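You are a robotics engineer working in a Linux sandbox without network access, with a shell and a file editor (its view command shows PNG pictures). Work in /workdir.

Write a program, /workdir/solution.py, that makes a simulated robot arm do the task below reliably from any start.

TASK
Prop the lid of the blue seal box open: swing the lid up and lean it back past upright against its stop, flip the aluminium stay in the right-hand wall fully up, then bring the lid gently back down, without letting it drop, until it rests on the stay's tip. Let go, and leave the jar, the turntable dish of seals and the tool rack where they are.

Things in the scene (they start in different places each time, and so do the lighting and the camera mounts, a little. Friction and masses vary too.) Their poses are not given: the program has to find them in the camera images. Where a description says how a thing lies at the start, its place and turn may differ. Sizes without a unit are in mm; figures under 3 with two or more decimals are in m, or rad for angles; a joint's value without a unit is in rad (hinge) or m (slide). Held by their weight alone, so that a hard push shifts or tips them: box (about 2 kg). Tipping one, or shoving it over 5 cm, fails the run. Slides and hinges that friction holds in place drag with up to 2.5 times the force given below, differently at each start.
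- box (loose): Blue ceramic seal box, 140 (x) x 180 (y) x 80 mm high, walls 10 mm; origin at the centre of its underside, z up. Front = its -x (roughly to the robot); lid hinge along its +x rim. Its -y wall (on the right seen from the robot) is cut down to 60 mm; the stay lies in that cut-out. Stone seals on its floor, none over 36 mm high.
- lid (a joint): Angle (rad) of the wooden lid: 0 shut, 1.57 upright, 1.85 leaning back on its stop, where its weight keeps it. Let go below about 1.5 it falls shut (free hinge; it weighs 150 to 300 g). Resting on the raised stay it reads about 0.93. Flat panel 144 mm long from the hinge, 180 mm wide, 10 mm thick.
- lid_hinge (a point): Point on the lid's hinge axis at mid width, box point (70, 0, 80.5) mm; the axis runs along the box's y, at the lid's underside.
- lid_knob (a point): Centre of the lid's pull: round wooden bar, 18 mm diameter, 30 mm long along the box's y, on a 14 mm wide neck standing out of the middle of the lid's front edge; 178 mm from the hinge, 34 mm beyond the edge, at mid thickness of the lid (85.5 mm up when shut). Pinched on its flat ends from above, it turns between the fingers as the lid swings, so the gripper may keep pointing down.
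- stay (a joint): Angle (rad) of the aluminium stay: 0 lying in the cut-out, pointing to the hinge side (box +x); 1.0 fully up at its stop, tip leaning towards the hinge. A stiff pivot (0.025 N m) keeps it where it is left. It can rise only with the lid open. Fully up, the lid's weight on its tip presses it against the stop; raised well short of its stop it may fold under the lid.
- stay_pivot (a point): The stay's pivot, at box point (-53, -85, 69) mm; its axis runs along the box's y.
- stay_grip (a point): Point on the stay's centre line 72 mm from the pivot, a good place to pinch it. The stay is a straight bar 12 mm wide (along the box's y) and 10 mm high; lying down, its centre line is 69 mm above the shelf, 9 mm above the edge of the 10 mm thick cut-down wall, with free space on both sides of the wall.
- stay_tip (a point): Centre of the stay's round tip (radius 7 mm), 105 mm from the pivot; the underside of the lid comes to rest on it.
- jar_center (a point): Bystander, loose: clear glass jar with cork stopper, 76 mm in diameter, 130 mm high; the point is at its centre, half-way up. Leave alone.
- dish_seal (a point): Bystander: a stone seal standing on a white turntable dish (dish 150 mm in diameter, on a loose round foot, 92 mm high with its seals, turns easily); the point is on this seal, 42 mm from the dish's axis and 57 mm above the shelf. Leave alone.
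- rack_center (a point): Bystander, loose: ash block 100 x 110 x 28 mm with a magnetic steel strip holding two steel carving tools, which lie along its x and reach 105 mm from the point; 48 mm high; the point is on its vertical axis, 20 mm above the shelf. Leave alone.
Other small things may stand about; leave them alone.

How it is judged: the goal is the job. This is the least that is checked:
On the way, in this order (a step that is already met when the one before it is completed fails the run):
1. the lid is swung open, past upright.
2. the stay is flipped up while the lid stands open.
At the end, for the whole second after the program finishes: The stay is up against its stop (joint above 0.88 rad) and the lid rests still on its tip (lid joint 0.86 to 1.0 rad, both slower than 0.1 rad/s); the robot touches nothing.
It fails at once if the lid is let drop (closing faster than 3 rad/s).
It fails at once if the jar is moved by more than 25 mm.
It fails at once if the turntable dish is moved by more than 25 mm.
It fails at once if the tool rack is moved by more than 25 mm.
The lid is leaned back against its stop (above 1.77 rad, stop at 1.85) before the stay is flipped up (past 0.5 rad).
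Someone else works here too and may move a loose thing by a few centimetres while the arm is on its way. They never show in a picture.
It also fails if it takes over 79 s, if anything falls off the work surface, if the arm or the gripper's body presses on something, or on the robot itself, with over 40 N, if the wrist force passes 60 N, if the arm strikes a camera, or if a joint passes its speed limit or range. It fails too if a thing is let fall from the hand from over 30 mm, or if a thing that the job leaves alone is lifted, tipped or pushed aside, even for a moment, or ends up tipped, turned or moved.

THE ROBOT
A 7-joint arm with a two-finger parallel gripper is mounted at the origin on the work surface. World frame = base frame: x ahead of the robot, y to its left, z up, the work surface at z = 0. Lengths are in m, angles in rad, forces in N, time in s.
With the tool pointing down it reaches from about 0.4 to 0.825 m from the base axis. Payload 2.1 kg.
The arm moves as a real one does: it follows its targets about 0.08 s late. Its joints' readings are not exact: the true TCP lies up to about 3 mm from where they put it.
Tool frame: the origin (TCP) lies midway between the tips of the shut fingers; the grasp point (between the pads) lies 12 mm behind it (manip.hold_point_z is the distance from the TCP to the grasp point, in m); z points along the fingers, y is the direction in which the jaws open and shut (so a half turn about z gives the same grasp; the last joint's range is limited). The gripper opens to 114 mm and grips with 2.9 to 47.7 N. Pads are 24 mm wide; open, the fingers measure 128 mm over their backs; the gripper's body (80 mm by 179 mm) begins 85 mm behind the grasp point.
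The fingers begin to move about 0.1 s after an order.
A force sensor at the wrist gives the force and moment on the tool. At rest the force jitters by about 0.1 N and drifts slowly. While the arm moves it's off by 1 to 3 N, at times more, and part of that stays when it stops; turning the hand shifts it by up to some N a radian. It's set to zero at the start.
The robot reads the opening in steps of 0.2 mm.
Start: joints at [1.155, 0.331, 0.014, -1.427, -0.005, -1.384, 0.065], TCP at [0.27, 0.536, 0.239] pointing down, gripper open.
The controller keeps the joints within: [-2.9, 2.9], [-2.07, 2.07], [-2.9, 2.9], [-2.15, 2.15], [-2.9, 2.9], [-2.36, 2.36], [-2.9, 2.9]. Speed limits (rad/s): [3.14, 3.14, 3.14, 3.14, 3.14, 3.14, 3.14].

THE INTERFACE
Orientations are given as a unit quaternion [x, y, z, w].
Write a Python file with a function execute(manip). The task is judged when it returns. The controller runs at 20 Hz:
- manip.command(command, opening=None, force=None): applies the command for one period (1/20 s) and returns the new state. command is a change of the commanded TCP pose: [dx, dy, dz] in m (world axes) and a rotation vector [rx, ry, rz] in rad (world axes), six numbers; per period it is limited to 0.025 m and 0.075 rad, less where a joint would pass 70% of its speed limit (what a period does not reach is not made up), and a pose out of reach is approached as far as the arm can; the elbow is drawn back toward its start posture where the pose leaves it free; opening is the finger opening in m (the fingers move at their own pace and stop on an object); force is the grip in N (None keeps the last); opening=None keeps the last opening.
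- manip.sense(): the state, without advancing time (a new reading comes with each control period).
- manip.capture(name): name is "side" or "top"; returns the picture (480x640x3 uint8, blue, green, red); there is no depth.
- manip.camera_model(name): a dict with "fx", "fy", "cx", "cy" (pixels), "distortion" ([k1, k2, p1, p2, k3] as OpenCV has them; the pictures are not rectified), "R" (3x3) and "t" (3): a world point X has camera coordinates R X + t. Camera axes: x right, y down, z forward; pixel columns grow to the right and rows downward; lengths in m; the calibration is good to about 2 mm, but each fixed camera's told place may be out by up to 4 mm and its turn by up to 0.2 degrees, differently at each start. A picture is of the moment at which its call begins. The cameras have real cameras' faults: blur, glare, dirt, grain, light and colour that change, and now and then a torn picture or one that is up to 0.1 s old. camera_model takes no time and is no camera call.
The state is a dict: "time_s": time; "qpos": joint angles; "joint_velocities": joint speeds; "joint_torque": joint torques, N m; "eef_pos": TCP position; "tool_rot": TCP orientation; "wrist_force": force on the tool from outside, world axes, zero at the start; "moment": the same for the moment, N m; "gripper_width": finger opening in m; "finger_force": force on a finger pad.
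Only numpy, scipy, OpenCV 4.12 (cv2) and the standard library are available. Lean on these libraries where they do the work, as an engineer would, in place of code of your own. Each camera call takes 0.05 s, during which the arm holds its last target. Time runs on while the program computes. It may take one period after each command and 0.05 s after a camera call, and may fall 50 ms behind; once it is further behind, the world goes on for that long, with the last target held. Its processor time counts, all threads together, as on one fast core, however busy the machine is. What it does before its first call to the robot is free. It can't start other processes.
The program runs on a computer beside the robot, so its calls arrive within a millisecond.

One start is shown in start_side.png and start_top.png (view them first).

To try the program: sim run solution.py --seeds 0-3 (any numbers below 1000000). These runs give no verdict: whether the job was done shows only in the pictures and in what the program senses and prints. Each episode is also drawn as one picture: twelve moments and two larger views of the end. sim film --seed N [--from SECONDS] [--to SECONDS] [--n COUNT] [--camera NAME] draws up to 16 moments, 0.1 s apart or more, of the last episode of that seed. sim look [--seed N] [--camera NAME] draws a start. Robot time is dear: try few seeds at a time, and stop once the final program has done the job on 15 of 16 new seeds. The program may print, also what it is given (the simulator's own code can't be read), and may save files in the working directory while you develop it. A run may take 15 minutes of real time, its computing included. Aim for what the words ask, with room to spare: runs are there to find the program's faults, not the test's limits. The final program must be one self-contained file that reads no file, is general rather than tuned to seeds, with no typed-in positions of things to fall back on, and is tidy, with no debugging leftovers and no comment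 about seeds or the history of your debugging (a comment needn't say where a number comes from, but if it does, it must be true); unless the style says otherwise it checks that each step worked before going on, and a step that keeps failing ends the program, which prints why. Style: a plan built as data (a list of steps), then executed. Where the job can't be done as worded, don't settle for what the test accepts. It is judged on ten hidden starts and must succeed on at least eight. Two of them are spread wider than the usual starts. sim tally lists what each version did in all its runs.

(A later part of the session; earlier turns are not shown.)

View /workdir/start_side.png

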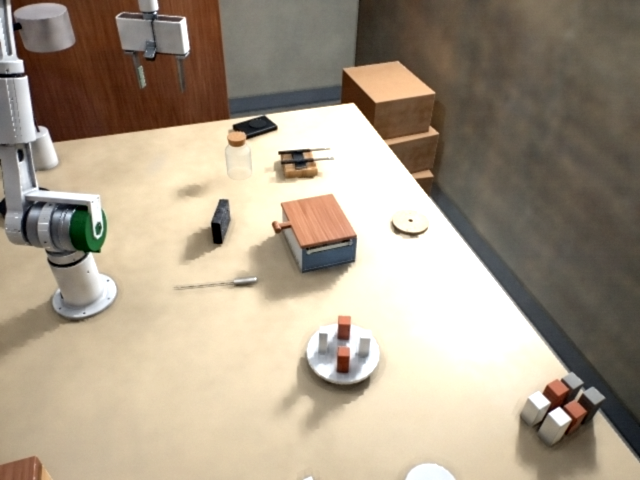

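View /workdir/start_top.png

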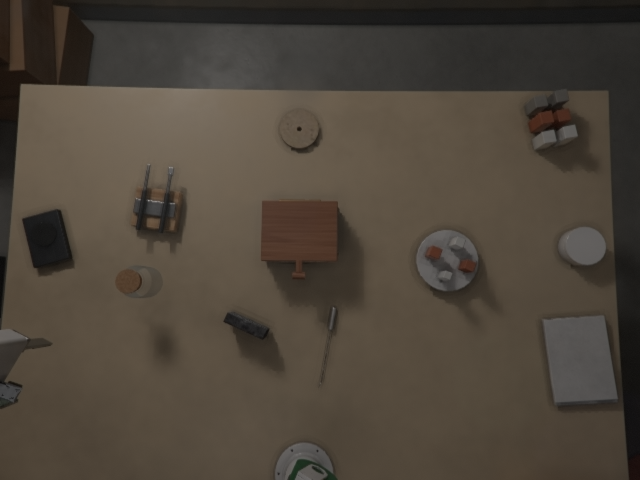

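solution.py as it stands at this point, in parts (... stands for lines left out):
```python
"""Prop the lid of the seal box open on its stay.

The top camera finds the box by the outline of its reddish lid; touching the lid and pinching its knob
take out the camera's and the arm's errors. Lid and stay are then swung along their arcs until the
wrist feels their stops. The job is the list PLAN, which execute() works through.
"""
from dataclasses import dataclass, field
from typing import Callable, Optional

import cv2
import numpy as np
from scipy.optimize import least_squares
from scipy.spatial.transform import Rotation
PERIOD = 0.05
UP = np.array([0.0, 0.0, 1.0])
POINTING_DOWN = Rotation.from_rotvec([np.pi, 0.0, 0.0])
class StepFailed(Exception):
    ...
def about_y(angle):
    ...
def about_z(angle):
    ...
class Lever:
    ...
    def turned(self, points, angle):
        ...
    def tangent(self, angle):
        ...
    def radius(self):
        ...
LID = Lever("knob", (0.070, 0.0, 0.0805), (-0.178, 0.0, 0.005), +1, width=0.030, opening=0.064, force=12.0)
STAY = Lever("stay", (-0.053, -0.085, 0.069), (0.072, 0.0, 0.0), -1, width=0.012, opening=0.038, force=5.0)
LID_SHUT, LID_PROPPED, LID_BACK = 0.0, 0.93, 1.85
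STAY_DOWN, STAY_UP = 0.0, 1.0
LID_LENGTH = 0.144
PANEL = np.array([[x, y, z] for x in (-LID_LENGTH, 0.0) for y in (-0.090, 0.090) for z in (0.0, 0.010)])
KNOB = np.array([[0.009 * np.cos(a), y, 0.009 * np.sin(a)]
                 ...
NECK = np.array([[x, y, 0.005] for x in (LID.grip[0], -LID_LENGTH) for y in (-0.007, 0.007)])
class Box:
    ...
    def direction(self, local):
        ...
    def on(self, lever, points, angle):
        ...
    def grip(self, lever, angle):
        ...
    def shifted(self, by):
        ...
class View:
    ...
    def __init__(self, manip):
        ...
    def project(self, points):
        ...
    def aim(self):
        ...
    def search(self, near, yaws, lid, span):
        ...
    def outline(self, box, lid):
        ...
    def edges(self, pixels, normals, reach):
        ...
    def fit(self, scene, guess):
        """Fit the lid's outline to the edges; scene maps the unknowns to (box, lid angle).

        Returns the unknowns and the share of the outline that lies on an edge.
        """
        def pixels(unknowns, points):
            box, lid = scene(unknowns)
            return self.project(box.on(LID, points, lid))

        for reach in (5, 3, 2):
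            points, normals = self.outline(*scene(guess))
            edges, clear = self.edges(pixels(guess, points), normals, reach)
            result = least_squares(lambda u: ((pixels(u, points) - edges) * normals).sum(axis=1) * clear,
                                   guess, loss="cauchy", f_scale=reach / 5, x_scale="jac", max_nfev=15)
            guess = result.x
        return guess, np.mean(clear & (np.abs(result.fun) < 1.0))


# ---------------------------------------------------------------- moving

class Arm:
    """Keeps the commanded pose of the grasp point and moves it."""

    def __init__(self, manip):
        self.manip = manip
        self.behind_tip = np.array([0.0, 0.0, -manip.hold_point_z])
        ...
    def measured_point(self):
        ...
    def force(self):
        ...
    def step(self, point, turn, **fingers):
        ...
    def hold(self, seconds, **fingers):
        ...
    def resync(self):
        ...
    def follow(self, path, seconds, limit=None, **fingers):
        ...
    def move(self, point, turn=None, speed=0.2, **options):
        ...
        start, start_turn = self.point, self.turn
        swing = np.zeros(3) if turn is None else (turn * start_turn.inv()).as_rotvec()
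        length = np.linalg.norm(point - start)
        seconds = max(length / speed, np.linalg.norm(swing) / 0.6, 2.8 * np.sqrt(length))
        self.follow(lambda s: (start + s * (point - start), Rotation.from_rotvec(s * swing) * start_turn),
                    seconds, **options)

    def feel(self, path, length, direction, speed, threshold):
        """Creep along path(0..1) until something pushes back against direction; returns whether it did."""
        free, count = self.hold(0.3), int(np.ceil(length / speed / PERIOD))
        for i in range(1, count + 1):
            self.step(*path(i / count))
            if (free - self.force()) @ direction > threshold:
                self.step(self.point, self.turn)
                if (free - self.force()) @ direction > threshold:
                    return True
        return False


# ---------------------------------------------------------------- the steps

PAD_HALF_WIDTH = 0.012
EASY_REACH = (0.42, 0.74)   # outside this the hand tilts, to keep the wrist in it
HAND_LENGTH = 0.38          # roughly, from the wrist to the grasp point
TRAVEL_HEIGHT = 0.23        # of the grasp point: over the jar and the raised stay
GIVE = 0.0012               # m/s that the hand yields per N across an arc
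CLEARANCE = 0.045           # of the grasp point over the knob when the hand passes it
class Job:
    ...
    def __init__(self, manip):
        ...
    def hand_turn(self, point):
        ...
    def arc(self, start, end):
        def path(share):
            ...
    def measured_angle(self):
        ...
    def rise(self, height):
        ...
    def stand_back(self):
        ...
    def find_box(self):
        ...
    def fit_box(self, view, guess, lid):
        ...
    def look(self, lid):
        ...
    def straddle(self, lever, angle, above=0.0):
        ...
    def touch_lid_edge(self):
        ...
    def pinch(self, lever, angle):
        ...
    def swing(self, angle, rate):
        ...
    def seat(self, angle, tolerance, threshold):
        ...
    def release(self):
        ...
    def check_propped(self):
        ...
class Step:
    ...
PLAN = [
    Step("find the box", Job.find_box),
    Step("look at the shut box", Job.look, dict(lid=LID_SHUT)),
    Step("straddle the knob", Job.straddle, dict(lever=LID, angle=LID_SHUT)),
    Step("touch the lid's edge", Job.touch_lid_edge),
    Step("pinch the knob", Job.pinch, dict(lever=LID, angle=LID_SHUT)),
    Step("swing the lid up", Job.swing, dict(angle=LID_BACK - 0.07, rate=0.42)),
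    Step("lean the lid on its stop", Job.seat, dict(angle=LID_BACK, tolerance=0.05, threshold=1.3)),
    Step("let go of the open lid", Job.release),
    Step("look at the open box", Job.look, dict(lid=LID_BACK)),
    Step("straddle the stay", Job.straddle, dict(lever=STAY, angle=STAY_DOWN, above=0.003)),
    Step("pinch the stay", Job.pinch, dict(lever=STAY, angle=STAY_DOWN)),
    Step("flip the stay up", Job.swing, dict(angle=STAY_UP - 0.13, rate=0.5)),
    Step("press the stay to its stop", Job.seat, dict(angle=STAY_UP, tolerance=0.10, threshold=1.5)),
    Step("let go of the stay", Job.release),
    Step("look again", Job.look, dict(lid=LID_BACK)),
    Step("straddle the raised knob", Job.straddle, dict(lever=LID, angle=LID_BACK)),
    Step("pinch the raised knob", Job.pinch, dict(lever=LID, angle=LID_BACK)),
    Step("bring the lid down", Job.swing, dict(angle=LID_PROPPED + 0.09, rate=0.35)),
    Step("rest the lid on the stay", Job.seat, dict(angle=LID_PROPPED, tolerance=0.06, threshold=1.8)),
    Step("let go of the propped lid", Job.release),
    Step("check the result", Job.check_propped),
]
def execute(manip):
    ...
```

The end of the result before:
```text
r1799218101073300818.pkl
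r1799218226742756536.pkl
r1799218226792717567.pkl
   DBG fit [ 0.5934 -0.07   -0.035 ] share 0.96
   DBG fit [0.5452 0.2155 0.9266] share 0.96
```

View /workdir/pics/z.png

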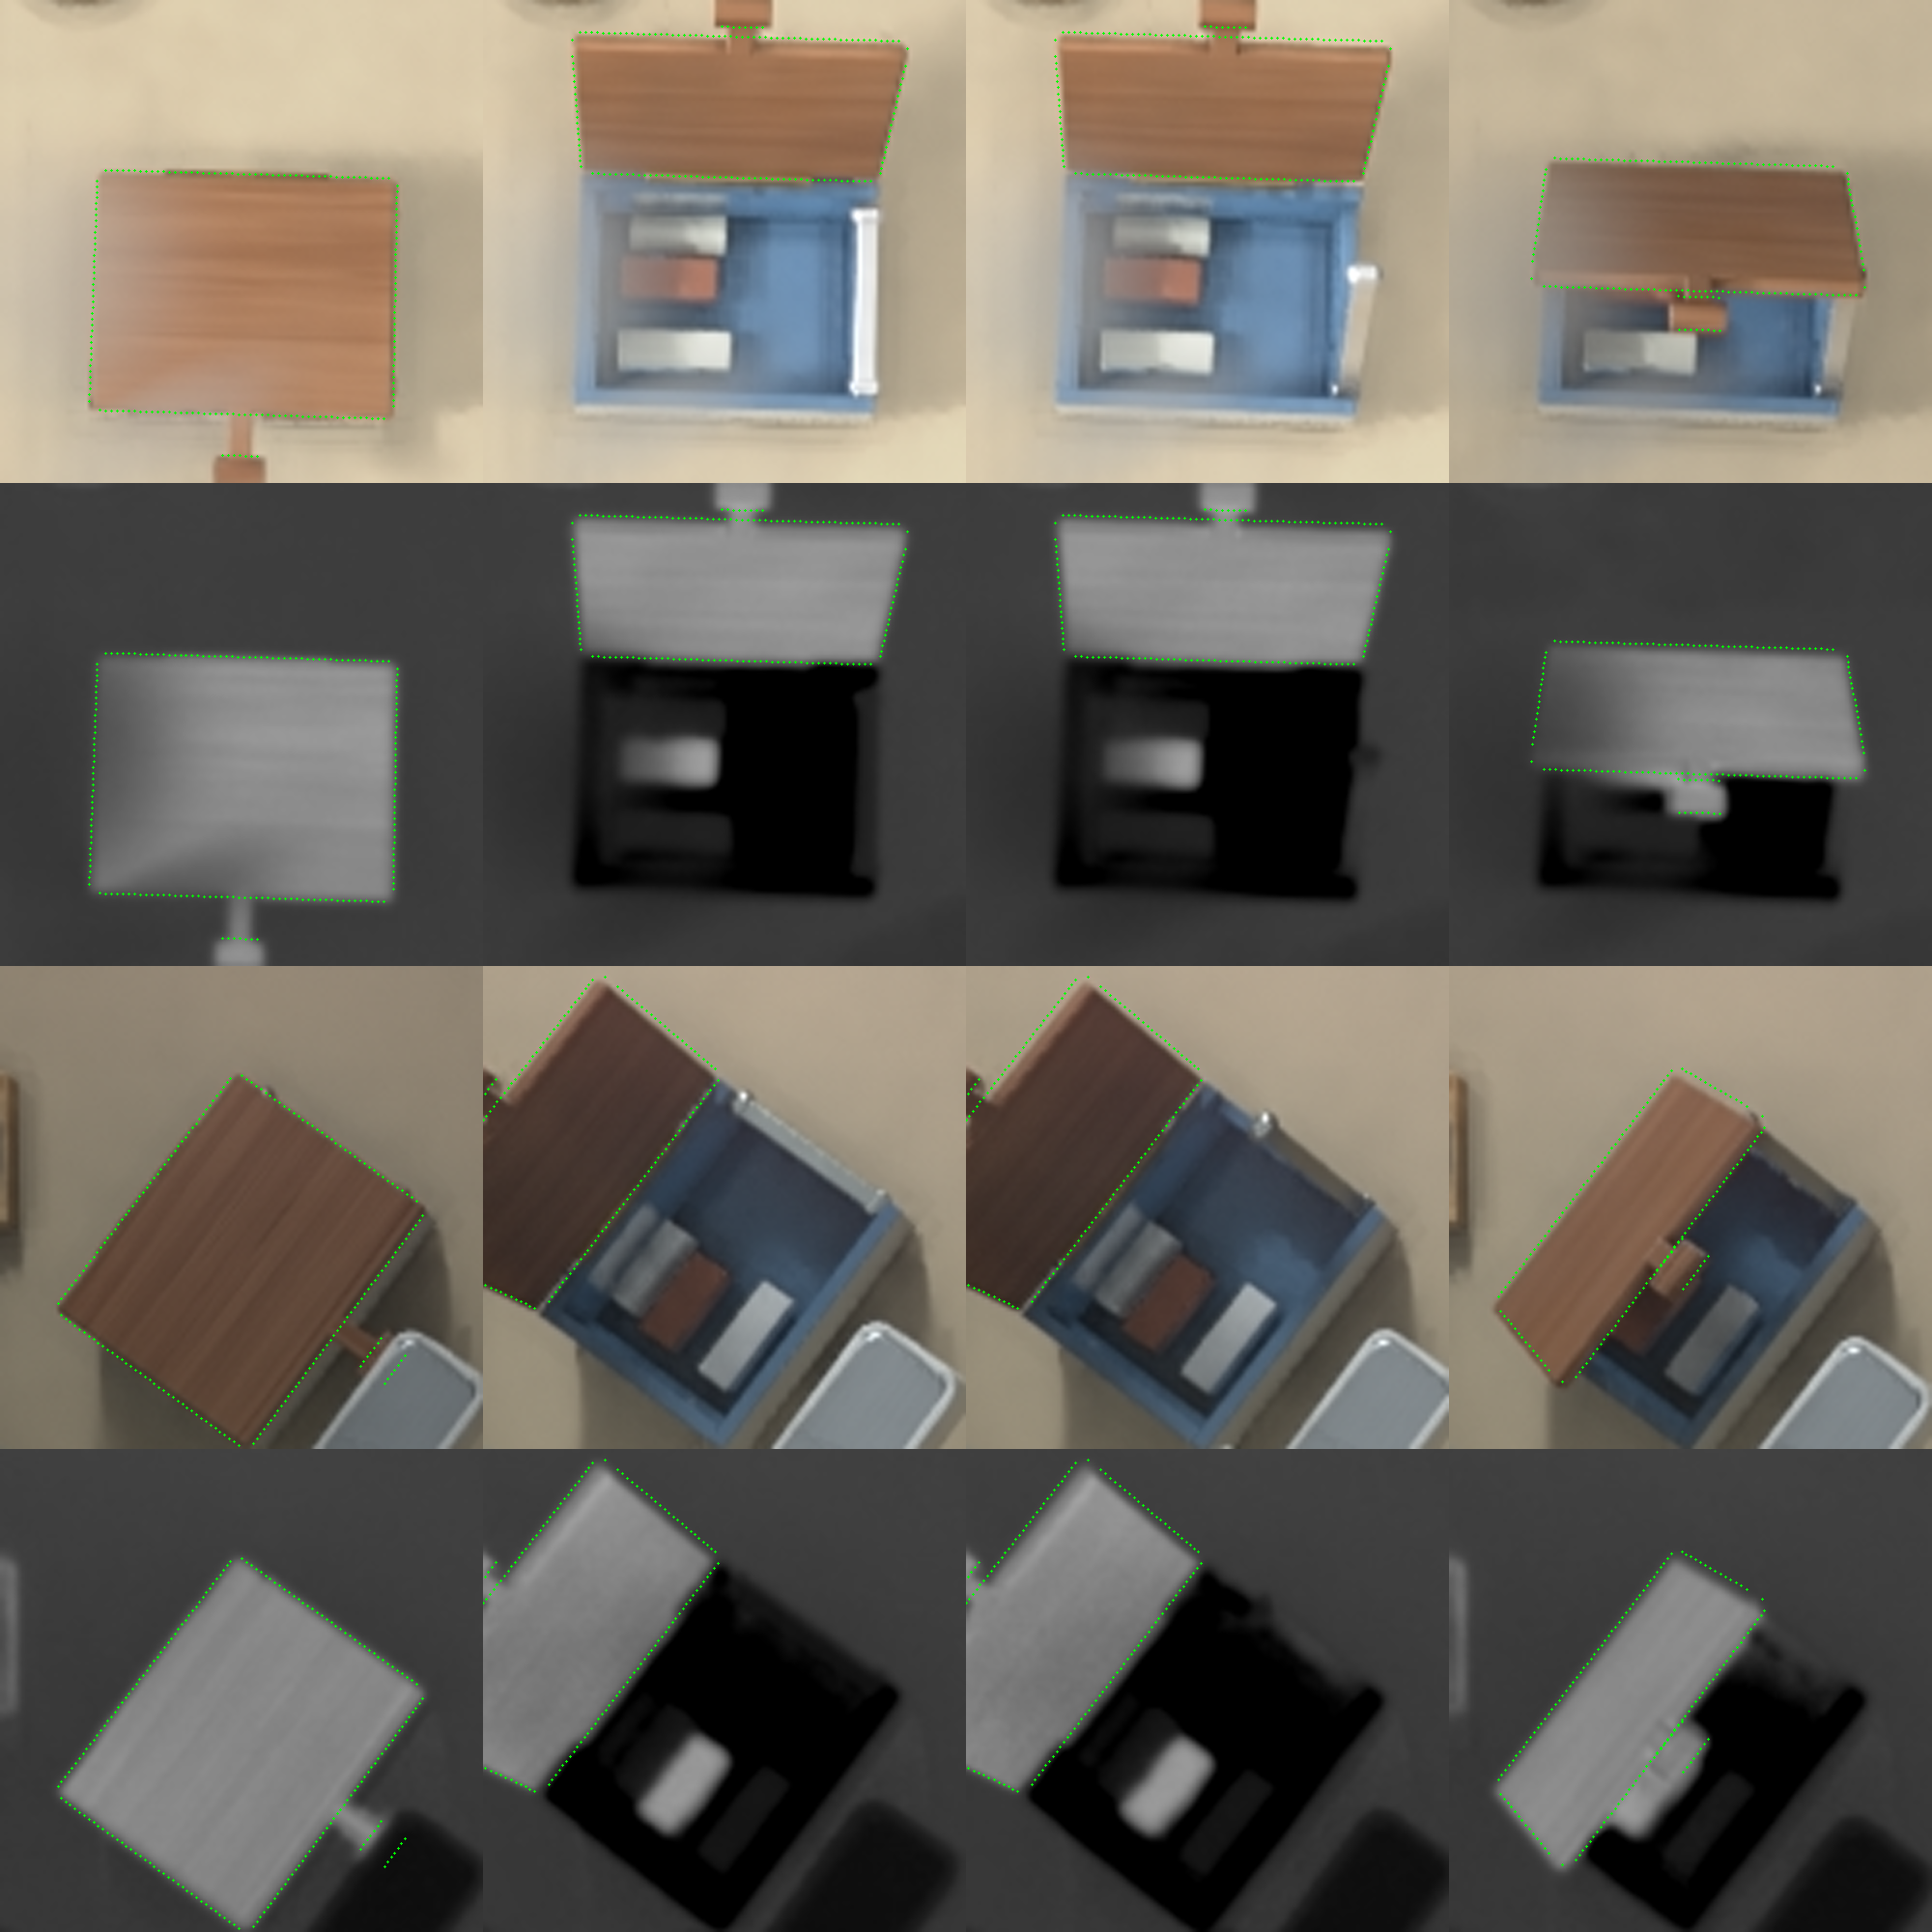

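```bash
cd /workdir; python3 - <<'E'
s=open('solution.py').read()
def rep(a,b):
    global s
    assert s.count(a)==1,a
    s=s.replace(a,b)
a=s.index('    def feel(');b=s.index('# ---------------------------------------------------------------- the steps')
s=s[:a]+'''    def feel(self, path, length, direction, speed, threshold):
        """Creep along path(0..1) until the force against direction jumps by threshold; returns whether it did."""
        usual = [self.hold(0.2) @ direction] * 3
        count = max(1, int(np.ceil(length / speed / PERIOD)))
        for i in range(1, count + 1):
            self.step(*path(i / count))
            if np.median(usual) - self.force() @ direction > threshold:
                self.step(self.point, self.turn)
                if np.median(usual) - self.force() @ direction > threshold:
                    return True
            usual.append(self.force() @ direction)
        return False


'''+s[b:]
a=s.index('# ---------------------------------------------------------------- the steps')
s=s[:a]+'''# ---------------------------------------------------------------- the actions

PAD_HALF_WIDTH = 0.012
EASY_REACH = (0.42, 0.74)   # beyond these distances from the base the hand tilts, to keep the wrist between them
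HAND_LENGTH = 0.38          # roughly, from the wrist to the grasp point
TRAVEL_HEIGHT = 0.23        # of the grasp point on long moves
HOVER_HEIGHT = 0.19         # least height of the grasp point over the box: clear of the raised stay and the jar
CLEARANCE = 0.045           # of the grasp point over the knob when the hand passes it
GIVE = 0.0012               # m/s that the hand yields per N across an arc
CAMERA_DOUBT = 0.008        # how far the camera and the arm can disagree about a place


class Job:
    """What is known about the box, and the actions the plan is made of."""

    def __init__(self, manip):
        self.manip, self.arm = manip, Arm(manip)
        self.seen = None                # the box as the camera sees it
        self.box = None                 # the same, corrected by touch
        self.angle = {LID: LID_SHUT, STAY: STAY_DOWN}
        self.lever = LID                # the one being worked on
        self.holding = False
        self.offset = np.zeros(3)       # of the grasp point from that lever's grip
        self.unloaded = np.zeros(3)     # wrist force just before the pinch

    def hand_turn(self, point):
        reach = np.hypot(point[0], point[1])
        tilt = np.clip((reach - np.clip(reach, *EASY_REACH)) / HAND_LENGTH, -0.2, 0.3)
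        return about_z(self.box.yaw) * about_y(-tilt) * POINTING_DOWN

    def tangent(self):
        return self.box.direction(self.lever.tangent(self.angle[self.lever]))

    def arc(self, end):
        """The path that takes the held lever to an angle, yielding to forces across the arc."""
        start = self.angle[self.lever]

        def path(share):
            self.angle[self.lever] = start + share * (end - start)
            push, tangent = self.arm.force() - self.unloaded, self.tangent()
            push -= (push @ tangent) * tangent
            self.offset += GIVE * PERIOD * (push - np.clip(push, -0.5, 0.5))
            point = self.box.grip(self.lever, self.angle[self.lever]) + self.offset
            return point, self.hand_turn(point)
        return path

    def measured_angle(self):
        lag = (self.arm.measured_point() - self.arm.point) @ self.tangent()
        return self.angle[self.lever] + lag / self.lever.radius

    def lever_in_hand(self):
        return abs(self.arm.state["gripper_width"] - self.lever.width) < 0.0015

    def rise(self, height):
        if self.arm.point[2] < height - 0.001:
            self.arm.move(np.r_[self.arm.point[:2], height])

    def stand_back(self):
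        """Take the hand to the robot's side of the box, out of the camera's way, and take a picture."""
        knob = self.box.grip(LID, LID_SHUT)[:2]
        place = knob * max(0.38 / np.linalg.norm(knob), 0.82)
        self.rise(TRAVEL_HEIGHT)
        self.arm.move(np.r_[place, self.arm.point[2]], about_z(self.box.yaw) * POINTING_DOWN, speed=0.22)
        self.arm.hold(0.2)
        view = View(self.manip)
        self.arm.resync()
        return view

    def find_box(self):
        """Search the work surface for the shut box, its front roughly towards the robot."""
        view = View(self.manip)
        yaws = np.radians(np.arange(-102, 103, 6))
        self.box = self.seen = view.locate(Box(*view.aim()[:2], 0.0), yaws, LID_SHUT, span=200)

    def look(self, lid):
        """Check that the lid stands at the given angle, and follow the box if it has moved."""
        yaws = self.seen.yaw + np.radians(np.arange(-32, 33, 4))
        seen = self.stand_back().locate(self.seen, yaws, lid, span=45)
        moved = np.hypot(seen.x - self.seen.x, seen.y - self.seen.y)
        if moved > 0.015:
            print(f"         the box has been moved by {1000 * moved:.0f} mm")
        correction = np.array([self.box.x - self.seen.x, self.box.y - self.seen.y])
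        if np.linalg.norm(correction) > CAMERA_DOUBT and moved > CAMERA_DOUBT:
            correction[:] = 0.0     # the touch came after the move and has measured that too
        self.seen, self.box, self.angle[LID] = seen, seen.shifted(correction), lid

    def straddle(self, lever, above=0.0):
        """Lower the open fingers to either side of a lever."""
        self.lever = lever
        point = self.box.grip(lever, self.angle[lever]) + above * UP
        over = np.r_[point[:2], max(point[2] + CLEARANCE, HOVER_HEIGHT)]
        self.rise(over[2])
        self.arm.move(over, self.hand_turn(point), opening=lever.opening)
        self.arm.hold(0.15)
        self.arm.move(point, speed=0.06, limit=6.0)
        self.arm.hold(0.2)
        miss = np.linalg.norm(self.arm.measured_point() - point)
        if miss > 0.005:
            raise StepFailed(f"the hand stopped {1000 * miss:.0f} mm short of the {lever.name}")

    def touch_lid_edge(self):
        """From astride the knob, touch the lid's front edge to learn where the box is along its x."""
        arm, ahead = self.arm, self.box.direction([1.0, 0.0, 0.0])
        gap, margin = -LID.grip[0] - LID_LENGTH - PAD_HALF_WIDTH, 1.5 * CAMERA_DOUBT
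        knob = arm.point
        start = knob + (gap - margin) * ahead
        arm.move(start, speed=0.02, limit=4.0)
        if not arm.feel(lambda s: (start + 2 * margin * s * ahead, arm.turn), 2 * margin, ahead, 0.012, 1.5):
            raise StepFailed("the lid's edge is not where the camera saw it")
        error = (arm.measured_point() - knob) @ ahead - gap
        print(f"   DBG x error {1000*error:.1f}")
        self.box = self.box.shifted(error * ahead)
        arm.step(arm.point - 0.003 * ahead, arm.turn)
        arm.move(knob + error * ahead)
        arm.hold(0.2)

    def pinch(self):
        """Close lightly, giving way sideways until the lever is centred, then grip."""
        arm, lever, across = self.arm, self.lever, self.box.direction([0.0, 1.0, 0.0])
        self.unloaded, start, steady = arm.hold(0.25), arm.point, 0
        for _ in range(45):
            push = (arm.force() - self.unloaded) @ across
            arm.step(arm.point + np.clip(0.0003 * push, -0.001, 0.001) * across, arm.turn, opening=0.0, force=4.0)
            steady = steady + 1 if arm.state["gripper_width"] < lever.width + 0.001 and abs(push) < 0.8 else 0
            if steady == 4:
                break
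        error = (arm.measured_point() - start) @ across
        arm.step(start + error * across, arm.turn)
        arm.hold(0.15, force=lever.force)
        print(f"   DBG width {1000*arm.state['gripper_width']:.1f} y error {1000*error:.1f} steady {steady}")
        if not self.lever_in_hand():
            if lever is STAY:
                self.angle[STAY] = STAY_DOWN
            raise StepFailed(f"the fingers closed to {1000 * arm.state['gripper_width']:.1f} mm, not on the {lever.name}")
        self.box = self.box.shifted(error * across)
        self.offset = arm.point - self.box.grip(lever, self.angle[lever])
        self.holding = True

    def swing(self, angle, rate):
        """Swing the held lever to an angle at a mean rate, and check that it is still held."""
        self.arm.follow(self.arc(angle), abs(angle - self.angle[self.lever]) / rate, limit=12.0)
        if not self.lever_in_hand():
            raise StepFailed(f"the {self.lever.name} slipped from the fingers")

    def seat(self, angle, early, late, threshold):
        """Creep on until the held lever meets its support, which may come early or late by so much."""
        lever = self.lever
        sign = np.sign(angle - self.angle[lever])
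        end = angle + sign * (late + 0.002 / lever.radius)
        for _ in range(2):      # a push that comes too soon may be friction: a support pushes back again
            met = self.arm.feel(self.arc(end), abs(end - self.angle[lever]) * lever.radius,
                                sign * self.box.direction(lever.tangent(angle)), 0.008, threshold)
            reached = self.measured_angle()
            print(f"   DBG seat met {met} at {reached:.3f} offset {np.round(1000*about_z(-self.box.yaw).apply(self.offset),1)}")
            if sign * (reached - angle) > -early:
                break
        self.arm.step(*self.arc(reached - sign * 0.0005 / lever.radius)(1.0))
        if not met or sign * (reached - angle) <= -early:
            raise StepFailed(f"{'a' if met else 'no'} stop was felt at {reached:.2f} rad; it should be at {angle:.2f}")
        self.angle[lever] = angle

    def release(self):
        """Open the fingers and lift them clear."""
        self.holding = False
        self.arm.hold(0.5, opening=self.lever.opening)
        if self.arm.state["gripper_width"] < self.lever.opening - 0.008:
            raise StepFailed("the fingers did not open")
        self.rise(max(self.box.grip(self.lever, self.angle[self.lever])[2] + CLEARANCE, TRAVEL_HEIGHT))

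    def check_propped(self):
        """Measure the lid's angle in the picture."""
        (*_, lid), share = self.stand_back().fit(lambda u: (Box(*u[:3]), u[3]),
                                                 [self.seen.x, self.seen.y, self.seen.yaw, LID_PROPPED])
        print(f"         the lid is seen at {lid:.2f} rad   DBG {share:.2f} {np.round(_,4)}")
        if share < 0.45 or abs(lid - LID_PROPPED) > 0.07:
            raise StepFailed("the lid is not seen resting on the stay")

    def back_off(self, lid):
        """After a failure, let go; a held lid is first taken to the given angle, where it is supported."""
        if self.holding and self.lever is LID and self.lever_in_hand():
            self.swing(lid, rate=0.45)
        self.angle[STAY] = np.clip(self.angle[STAY], STAY_DOWN, STAY_UP)
        self.release()


# ---------------------------------------------------------------- the plan

@dataclass(frozen=True)
class Step:
    name: str
    action: Callable
    arguments: dict = field(default_factory=dict)
    resume: Optional[str] = None    # the look to back off to if this step fails; otherwise it is repeated


SHUT, OPEN, STAYED = "look at the shut box", "look at the open box", "look at the box with its stay up"
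PLAN = [
    Step("find the box", Job.find_box),

    Step(SHUT, Job.look, dict(lid=LID_SHUT)),
    Step("straddle the knob", Job.straddle, dict(lever=LID), resume=SHUT),
    Step("touch the lid's edge", Job.touch_lid_edge, resume=SHUT),
    Step("pinch the knob", Job.pinch, resume=SHUT),
    Step("swing the lid up", Job.swing, dict(angle=LID_BACK - 0.06, rate=0.38), resume=SHUT),
    Step("lean the lid on its stop", Job.seat,
         dict(angle=LID_BACK, early=0.03, late=0.06, threshold=1.3), resume=OPEN),
    Step("let go of the open lid", Job.release),

    Step(OPEN, Job.look, dict(lid=LID_BACK)),
    Step("straddle the stay", Job.straddle, dict(lever=STAY, above=0.003), resume=OPEN),
    Step("pinch the stay", Job.pinch, resume=OPEN),
    Step("flip the stay up", Job.swing, dict(angle=STAY_UP - 0.12, rate=0.38), resume=OPEN),
    Step("press the stay to its stop", Job.seat,
         dict(angle=STAY_UP, early=0.04, late=0.22, threshold=1.5), resume=OPEN),
    Step("let go of the stay", Job.release),

    Step(STAYED, Job.look, dict(lid=LID_BACK)),
    Step("straddle the raised knob", Job.straddle, dict(lever=LID), resume=STAYED),
    Step("pinch the raised knob", Job.pinch, resume=STAYED),
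    Step("bring the lid down", Job.swing, dict(angle=LID_PROPPED + 0.07, rate=0.33), resume=STAYED),
    Step("rest the lid on the stay", Job.seat,
         dict(angle=LID_PROPPED, early=0.04, late=0.08, threshold=1.8), resume=OPEN),
    Step("let go of the propped lid", Job.release),

    Step("check that the lid is propped", Job.check_propped),
]
TRIES = 3


def execute(manip):
    job, names, failures, index = Job(manip), [step.name for step in PLAN], Counter(), 0
    while index < len(PLAN):
        step = PLAN[index]
        print(f"{manip.sense()['time_s']:5.1f} s  {step.name}")
        try:
            step.action(job, **step.arguments)
            index += 1
        except StepFailed as reason:
            print(f"         failed: {reason}")
            failures[step.name] += 1
            if step.resume:
                index = names.index(step.resume)
                try:
                    job.back_off(**PLAN[index].arguments)
                except StepFailed as trouble:
                    print(f"Stopped: could not back off from '{step.name}': {trouble}")
                    return
            if failures[step.name] == TRIES:
                print(f"Stopped: '{step.name}' failed {TRIES} times: {reason}")
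                return
    print("Done: the lid rests on the stay.")
'''
rep('from dataclasses','from collections import Counter\nfrom dataclasses')
rep('''        return guess, np.mean(clear & (np.abs(result.fun) < 1.0))
''','''        return guess, np.mean(clear & (np.abs(result.fun) < 1.0))

    def locate(self, near, yaws, lid, span):
        """The box, given the angle its lid should stand at."""
        guess = self.search(near, yaws, lid, span)
        pose, share = self.fit(lambda u: (Box(*u), lid), [guess.x, guess.y, guess.yaw])
        print(f"   DBG fit {np.round(pose, 4)} share {share:.2f}")
        if share < 0.45:
            raise StepFailed(f"no lid at {lid:.2f} rad is seen (the best match has {share:.0%} of its outline)")
        return Box(*pose)
''')
open('solution.py','w').write(s)
E
cat > go.sh <<'E'
cat solution.py wrap.py > run.py; sim run run.py --seeds $1 > last.txt; cat last.txt >> all.txt; grep -vE '^ +[0-9.]+ s  |printed:|drawn' last.txt | sed 's/(forces smoothed.*limit)//'
E
rm logs/*; bash go.sh 2-7
```

```text
seed 2: ran (47.22 s, 0.17 s of it while the program computed)
  peaks : {'wrist_N': 6.65, 'joint_speed': 0.24}
       DBG fit [0.548  0.0561 0.0659] share 0.93
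       DBG fit [0.548  0.0561 0.0648] share 0.93
       DBG x error -0.9
       DBG width 30.0 y error 0.5 steady 4
       DBG seat met True at 1.870 offset [1.5 2.7 1.3]
       DBG fit [0.546  0.0585 0.0648] share 0.71
       DBG width 12.1 y error -1.7 steady 4
       DBG seat met True at 1.071 offset [-0.4  0.4  3.4]
       DBG fit [0.545  0.0551 0.0476] share 0.72
       DBG width 30.0 y error 2.6 steady 4
       DBG seat met True at 0.915 offset [-0.3  1.1  0.1]
             the lid is seen at 0.94 rad   DBG 0.89 [0.5445 0.0553 0.0413]
    Done: the lid rests on the stay.
seed 3: ran (48.49 s, 0.29 s of it while the program computed)
  peaks : {'wrist_N': 6.27, 'joint_speed': 0.27}
       DBG fit [ 0.63   -0.0343  0.0932] share 0.99
       DBG fit [ 0.63   -0.0344  0.0932] share 0.98
       DBG x error 0.4
       DBG width 30.0 y error 1.5 steady 4
       DBG seat met True at 1.868 offset [2.  2.2 2.4]
       DBG fit [ 0.6279 -0.0356  0.0939] share 0.78
       DBG width 12.1 y error 1.8 steady 4
       DBG seat met True at 1.049 offset [-0.5 -0.1  2.7]
       DBG fit [ 0.6269 -0.0354  0.078 ] share 0.77
       DBG width 30.0 y error 0.9 steady 4
       DBG seat met True at 0.909 offset [-0.5 -1.2  0.8]
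             the lid is seen at 0.95 rad   DBG 0.63 [ 0.6258 -0.0333  0.0849]
    Done: the lid rests on the stay.
seed 4: ran (47.53 s, 0.23 s of it while the program computed)
  peaks : {'wrist_N': 6.28, 'joint_speed': 0.28}
       DBG fit [ 0.6157 -0.0859 -0.4835] share 0.99
       DBG fit [ 0.6158 -0.0859 -0.4835] share 0.98
       DBG x error 3.2
       DBG width 30.0 y error -0.1 steady 4
       DBG seat met True at 1.864 offset [1.2 1.9 0.2]
       DBG fit [ 0.6132 -0.0831 -0.4789] share 0.73
       DBG width 12.1 y error -1.3 steady 4
       DBG seat met True at 0.998 offset [-0.  -1.2  3.5]
       DBG fit [ 0.6131 -0.0832 -0.4752] share 0.73
       DBG width 30.0 y error 0.8 steady 4
       DBG seat met True at 0.912 offset [-0.  -2.2  0.3]
             the lid is seen at 0.95 rad   DBG 0.64 [ 0.6135 -0.0827 -0.4651]
    Done: the lid rests on the stay.
seed 5: ran (47.79 s, 0.34 s of it while the program computed)
  peaks : {'wrist_N': 6.26, 'joint_speed': 0.21}
       DBG fit [ 0.5151  0.1491 -0.3471] share 0.97
       DBG fit [ 0.5152  0.1491 -0.3487] share 0.97
       DBG x error 1.2
       DBG width 30.0 y error 1.2 steady 4
       DBG seat met True at 1.876 offset [0.3 2.4 1.9]
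       DBG fit [ 0.5147  0.1531 -0.3495] share 0.78
       DBG width 12.1 y error -2.7 steady 4
       DBG seat met True at 1.032 offset [-0.2  0.1  3.4]
       DBG fit [ 0.514   0.1535 -0.3654] share 0.77
       DBG width 30.0 y error 0.7 steady 4
       DBG seat met True at 0.916 offset [-0.6 -0.9 -0.8]
             the lid is seen at 0.96 rad   DBG 0.77 [ 0.5129  0.151  -0.3634]
    Done: the lid rests on the stay.
seed 6: ran (47.66 s, 0.16 s of it while the program computed)
  peaks : {'wrist_N': 6.56, 'joint_speed': 0.28}
       DBG fit [ 0.6178 -0.0286 -0.3877] share 0.98
       DBG fit [ 0.6178 -0.0287 -0.3904] share 0.99
       DBG x error 2.1
       DBG width 30.0 y error 0.9 steady 4
       DBG seat met True at 1.866 offset [1.7 3.5 1.3]
       DBG fit [ 0.6159 -0.0287 -0.3774] share 0.78
       DBG width 12.1 y error 1.3 steady 4
       DBG seat met True at 1.050 offset [-0.  -0.2  3.4]
       DBG fit [ 0.6153 -0.0282 -0.3819] share 0.76
       DBG width 30.0 y error 0.2 steady 4
       DBG seat met True at 0.910 offset [-0.2 -2.6  1. ]
             the lid is seen at 0.92 rad   DBG 0.70 [ 0.6146 -0.026  -0.3747]
    Done: the lid rests on the stay.
seed 7: ran (47.1 s, 0.3 s of it while the program computed)
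  peaks : {'wrist_N': 5.22, 'joint_speed': 0.28}
       DBG fit [ 0.5597  0.0095 -0.7196] share 0.95
       DBG fit [ 0.5597  0.0095 -0.7193] share 0.95
       DBG x error -0.9
       DBG width 30.0 y error 0.7 steady 4
       DBG seat met True at 1.871 offset [1.1 4.5 1.6]
       DBG fit [ 0.5578  0.0118 -0.6995] share 0.68
       DBG width 12.1 y error 0.4 steady 4
       DBG seat met True at 1.024 offset [0.4 0.6 4.3]
       DBG fit [ 0.558   0.0125 -0.698 ] share 0.71
       DBG width 30.0 y error -0.5 steady 4
       DBG seat met True at 0.918 offset [-0.8  1.1 -0.9]
             the lid is seen at 0.94 rad   DBG 0.74 [ 0.5557  0.0103 -0.6992]
    Done: the lid rests on the stay.
6 run
```

```bash
cd /workdir; cat > cmp.py <<'E'
import pickle,glob,sys,numpy as np,cv2
from solution import *
fs=sorted(glob.glob('logs/r*'))[-int(sys.argv[1]):]
tiles=[]
def norm(a): a=a.astype('f4'); return a/cv2.GaussianBlur(a,(0,0),25)
for f in fs:
    d=pickle.load(open(f,'rb'));T=[p[2] for p in d['pics'] if p[1]=='top'];S=[p[2] for p in d['pics'] if p[1]=='side'][-1]
    a,b=[norm(cv2.cvtColor(x,cv2.COLOR_BGR2GRAY)) for x in (np.median(T[:3],0).astype('u1'),np.median(T[-3:],0).astype('u1'))]
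    o=np.clip(np.dstack([b,b,a])*150,0,255).astype('u1')[70:400,70:570]
    s=S[90:330,190:450].astype('f4');s=(s/np.percentile(s,98))**.55*255;s=cv2.resize(np.clip(s,0,255).astype('u1'),(358,330))
    tiles.append(np.hstack([o,s]))
while len(tiles)%2: tiles.append(tiles[0]*0)
cv2.imwrite('pics/z.png',np.vstack([np.hstack(tiles[i:i+2]) for i in range(0,len(tiles),2)]))
E
python3 cmp.py 6
```

View /workdir/pics/z.png

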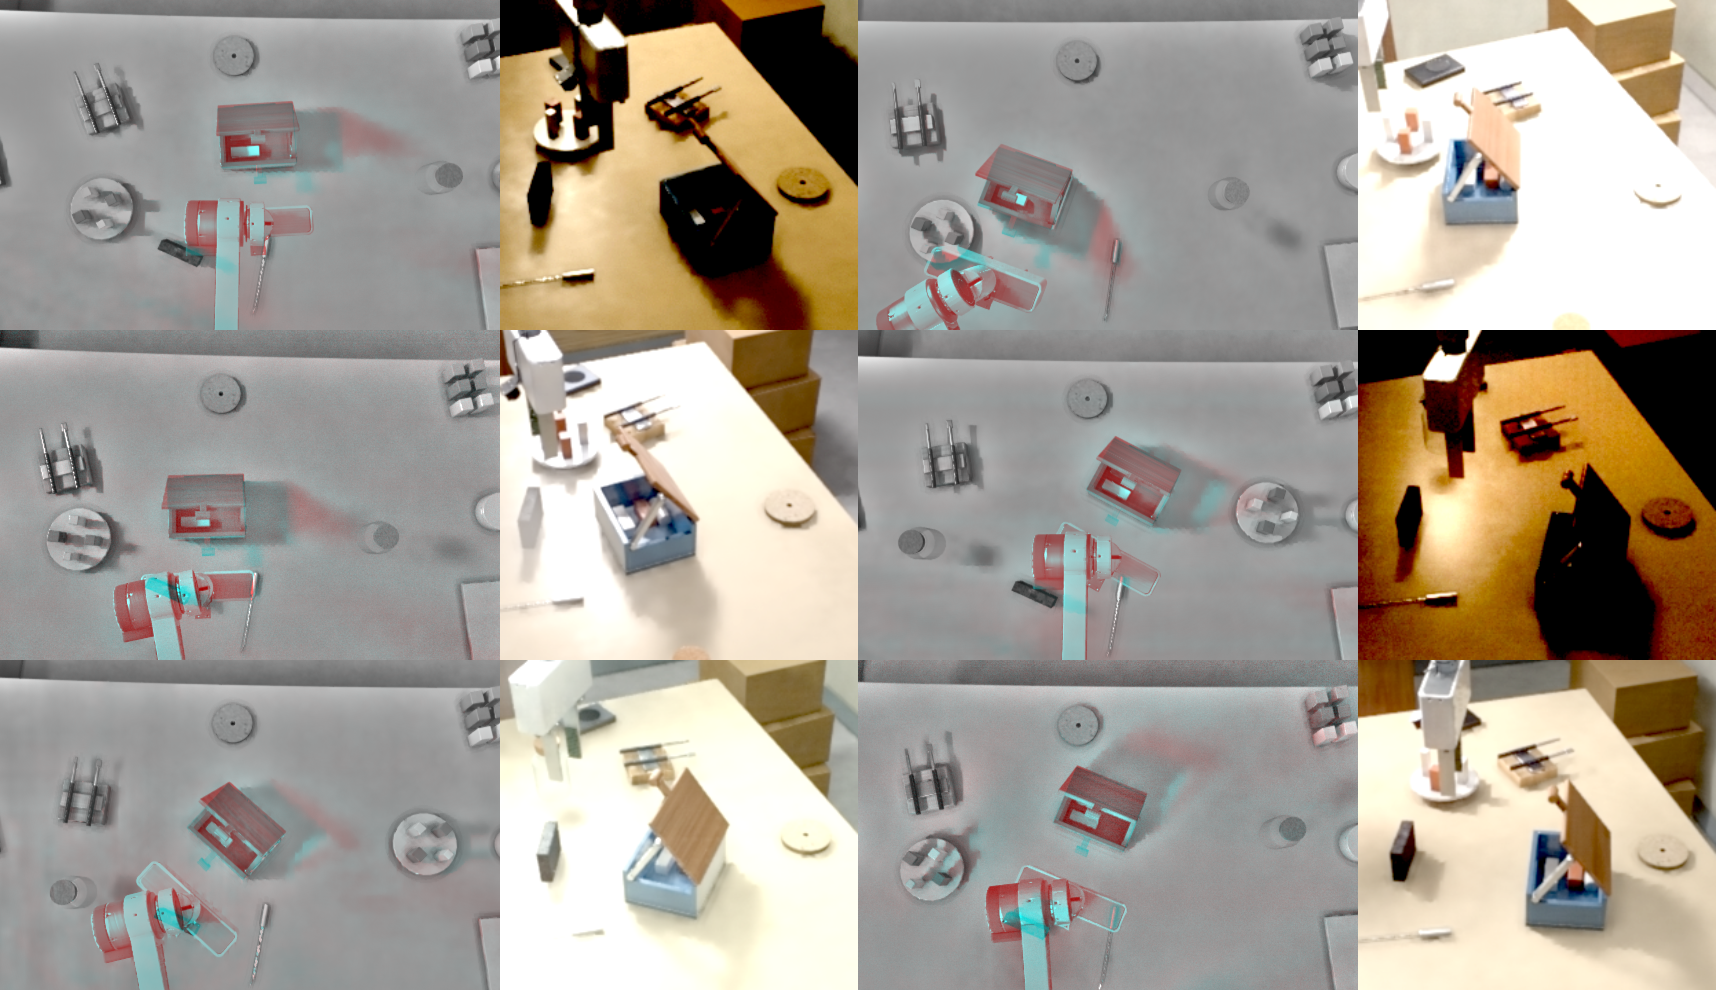

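```bash
cd /workdir; cat > fake.py <<'E'

_cm=_Proxy.camera_model
def _fake(s,n):
    m=dict(_cm(s,n))
    if s.m.sense()['time_s']<5.0 and n=='top':
        Q=about_z(_A).as_matrix(); c=np.array([.58,0,0]); R=m['R']
        m['t']=m['t']+R@(c-Q@c+np.array([_DX,_DY,0])); m['R']=R@Q
    return m
_Proxy.camera_model=_fake
E
t(){ (cat solution.py wrap.py fake.py; echo "_DX,_DY,_A=$2") > run.py; sim run run.py --seeds $1 | tee -a all.txt| grep -v drawn; }
t 13 "0.0,0.03,0.0" ; t 14 "-0.02,0.008,0.05"; t 24 "0.006,-0.011,-0.06"
```

```text
seed 13: ran (53.43 s, 0.23 s of it while the program computed)
  peaks (forces smoothed over 0.04 s; joint_speed as a share of its limit): {'wrist_N': 15.57, 'joint_speed': 0.26}
  printed:
      0.0 s  find the box
       DBG fit [ 0.6362  0.1598 -0.4005] share 0.96
      0.5 s  look at the shut box
       DBG fit [ 0.636   0.1599 -0.4008] share 0.96
      3.7 s  straddle the knob
             failed: the hand met a force of over 6 N
      7.8 s  look at the shut box
       DBG fit [ 0.6363  0.1899 -0.3988] share 0.92
             the box has been moved by 30 mm
      9.4 s  straddle the knob
     12.5 s  touch the lid's edge
       DBG x error -3.0
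     15.0 s  pinch the knob
       DBG width 30.0 y error -4.6 steady 4
     16.6 s  swing the lid up
     21.3 s  lean the lid on its stop
       DBG seat met True at 1.874 offset [1.  1.2 1.8]
     23.7 s  let go of the open lid
     24.8 s  look at the open box
       DBG fit [ 0.6339  0.1882 -0.3998] share 0.76
     27.0 s  straddle the stay
     30.7 s  pinch the stay
       DBG width 12.1 y error 2.5 steady 4
     32.2 s  flip the stay up
     34.6 s  press the stay to its stop
       DBG seat met True at 1.022 offset [-0.2  0.7  3.7]
     36.2 s  let go of the stay
     37.6 s  look at the box with its stay up
       DBG fit [ 0.6335  0.1885 -0.4026] share 0.72
     39.4 s  straddle the raised knob
     42.9 s  pinch the raised knob
       DBG width 30.0 y error 0.6 steady 4
     44.0 s  bring the lid down
     46.6 s  rest the lid on the stay
       DBG seat met True at 0.912 offset [-0.5 -0.7  1. ]
     49.1 s  let go of the propped lid
     50.2 s  check that the lid is propped
             the lid is seen at 0.95 rad   DBG 0.84 [ 0.6337  0.1891 -0.3968]
    Done: the lid rests on the stay.
1 run
seed 14: ran (47.43 s, 0.28 s of it while the program computed)
  peaks (forces smoothed over 0.04 s; joint_speed as a share of its limit): {'wrist_N': 6.22, 'joint_speed': 0.28}
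  printed:
      0.0 s  find the box
       DBG fit [ 0.6215 -0.1535 -0.2185] share 0.98
      0.5 s  look at the shut box
       DBG fit [ 0.6216 -0.1535 -0.2172] share 0.98
      4.2 s  straddle the knob
      7.3 s  touch the lid's edge
       DBG x error -11.3
      9.2 s  pinch the knob
       DBG width 30.2 y error 0.2 steady 4
     10.2 s  swing the lid up
     14.9 s  lean the lid on its stop
       DBG seat met True at 1.870 offset [1.6 7.3 2. ]
     17.3 s  let go of the open lid
     18.4 s  look at the open box
       DBG fit [ 0.6084 -0.1407 -0.1987] share 0.72
             the box has been moved by 18 mm
     20.7 s  straddle the stay
     24.5 s  pinch the stay
       DBG width 12.1 y error -5.6 steady 4
     26.3 s  flip the stay up
     28.7 s  press the stay to its stop
       DBG seat met True at 0.980 offset [-0.7 -0.1  3.1]
     29.9 s  let go of the stay
     31.3 s  look at the box with its stay up
       DBG fit [ 0.6082 -0.1399 -0.2028] share 0.67
     33.3 s  straddle the raised knob
     36.8 s  pinch the raised knob
       DBG width 30.0 y error 0.4 steady 4
     38.0 s  bring the lid down
     40.6 s  rest the lid on the stay
       DBG seat met True at 0.910 offset [-0.  -4.   0.1]
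     43.1 s  let go of the propped lid
     44.2 s  check that the lid is propped
             the lid is seen at 0.94 rad   DBG 0.74 [ 0.6072 -0.1418 -0.1872]
    Done: the lid rests on the stay.
1 run
seed 24: ran (56.51 s, 0.51 s of it while the program computed)
  peaks (forces smoothed over 0.04 s; joint_speed as a share of its limit): {'wrist_N': 5.65, 'joint_speed': 0.23}
  printed:
      0.0 s  find the box
       DBG fit [0.5197 0.0447 0.0645] share 0.98
      0.7 s  look at the shut box
       DBG fit [0.5198 0.0448 0.0642] share 0.98
      3.7 s  straddle the knob
      6.5 s  touch the lid's edge
             failed: the lid's edge is not where the camera saw it
     10.8 s  look at the shut box
       DBG fit [0.5286 0.0373 0.0039] share 0.98
     12.2 s  straddle the knob
     15.0 s  touch the lid's edge
       DBG x error 5.1
     18.3 s  pinch the knob
       DBG width 30.0 y error -3.4 steady 4
     19.8 s  swing the lid up
     24.6 s  lean the lid on its stop
       DBG seat met True at 1.871 offset [ 1.5 -1.   1.3]
     26.9 s  let go of the open lid
     28.0 s  look at the open box
       DBG fit [0.5266 0.0392 0.0021] share 0.80
     30.1 s  straddle the stay
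     33.8 s  pinch the stay
       DBG width 12.1 y error -2.9 steady 4
     35.5 s  flip the stay up
     37.9 s  press the stay to its stop
       DBG seat met True at 1.028 offset [ 0.3 -0.   3.2]
     39.6 s  let go of the stay
     41.0 s  look at the box with its stay up
       DBG fit [0.5265 0.0389 0.0024] share 0.80
     42.8 s  straddle the raised knob
     46.1 s  pinch the raised knob
       DBG width 30.0 y error 0.5 steady 4
     47.2 s  bring the lid down
     49.8 s  rest the lid on the stay
       DBG seat met True at 0.915 offset [-0.3  0.4  0.1]
     52.2 s  let go of the propped lid
     53.4 s  check that the lid is propped
             the lid is seen at 0.95 rad   DBG 0.81 [0.5253 0.0367 0.0065]
    Done: the lid rests on the stay.
1 run
```

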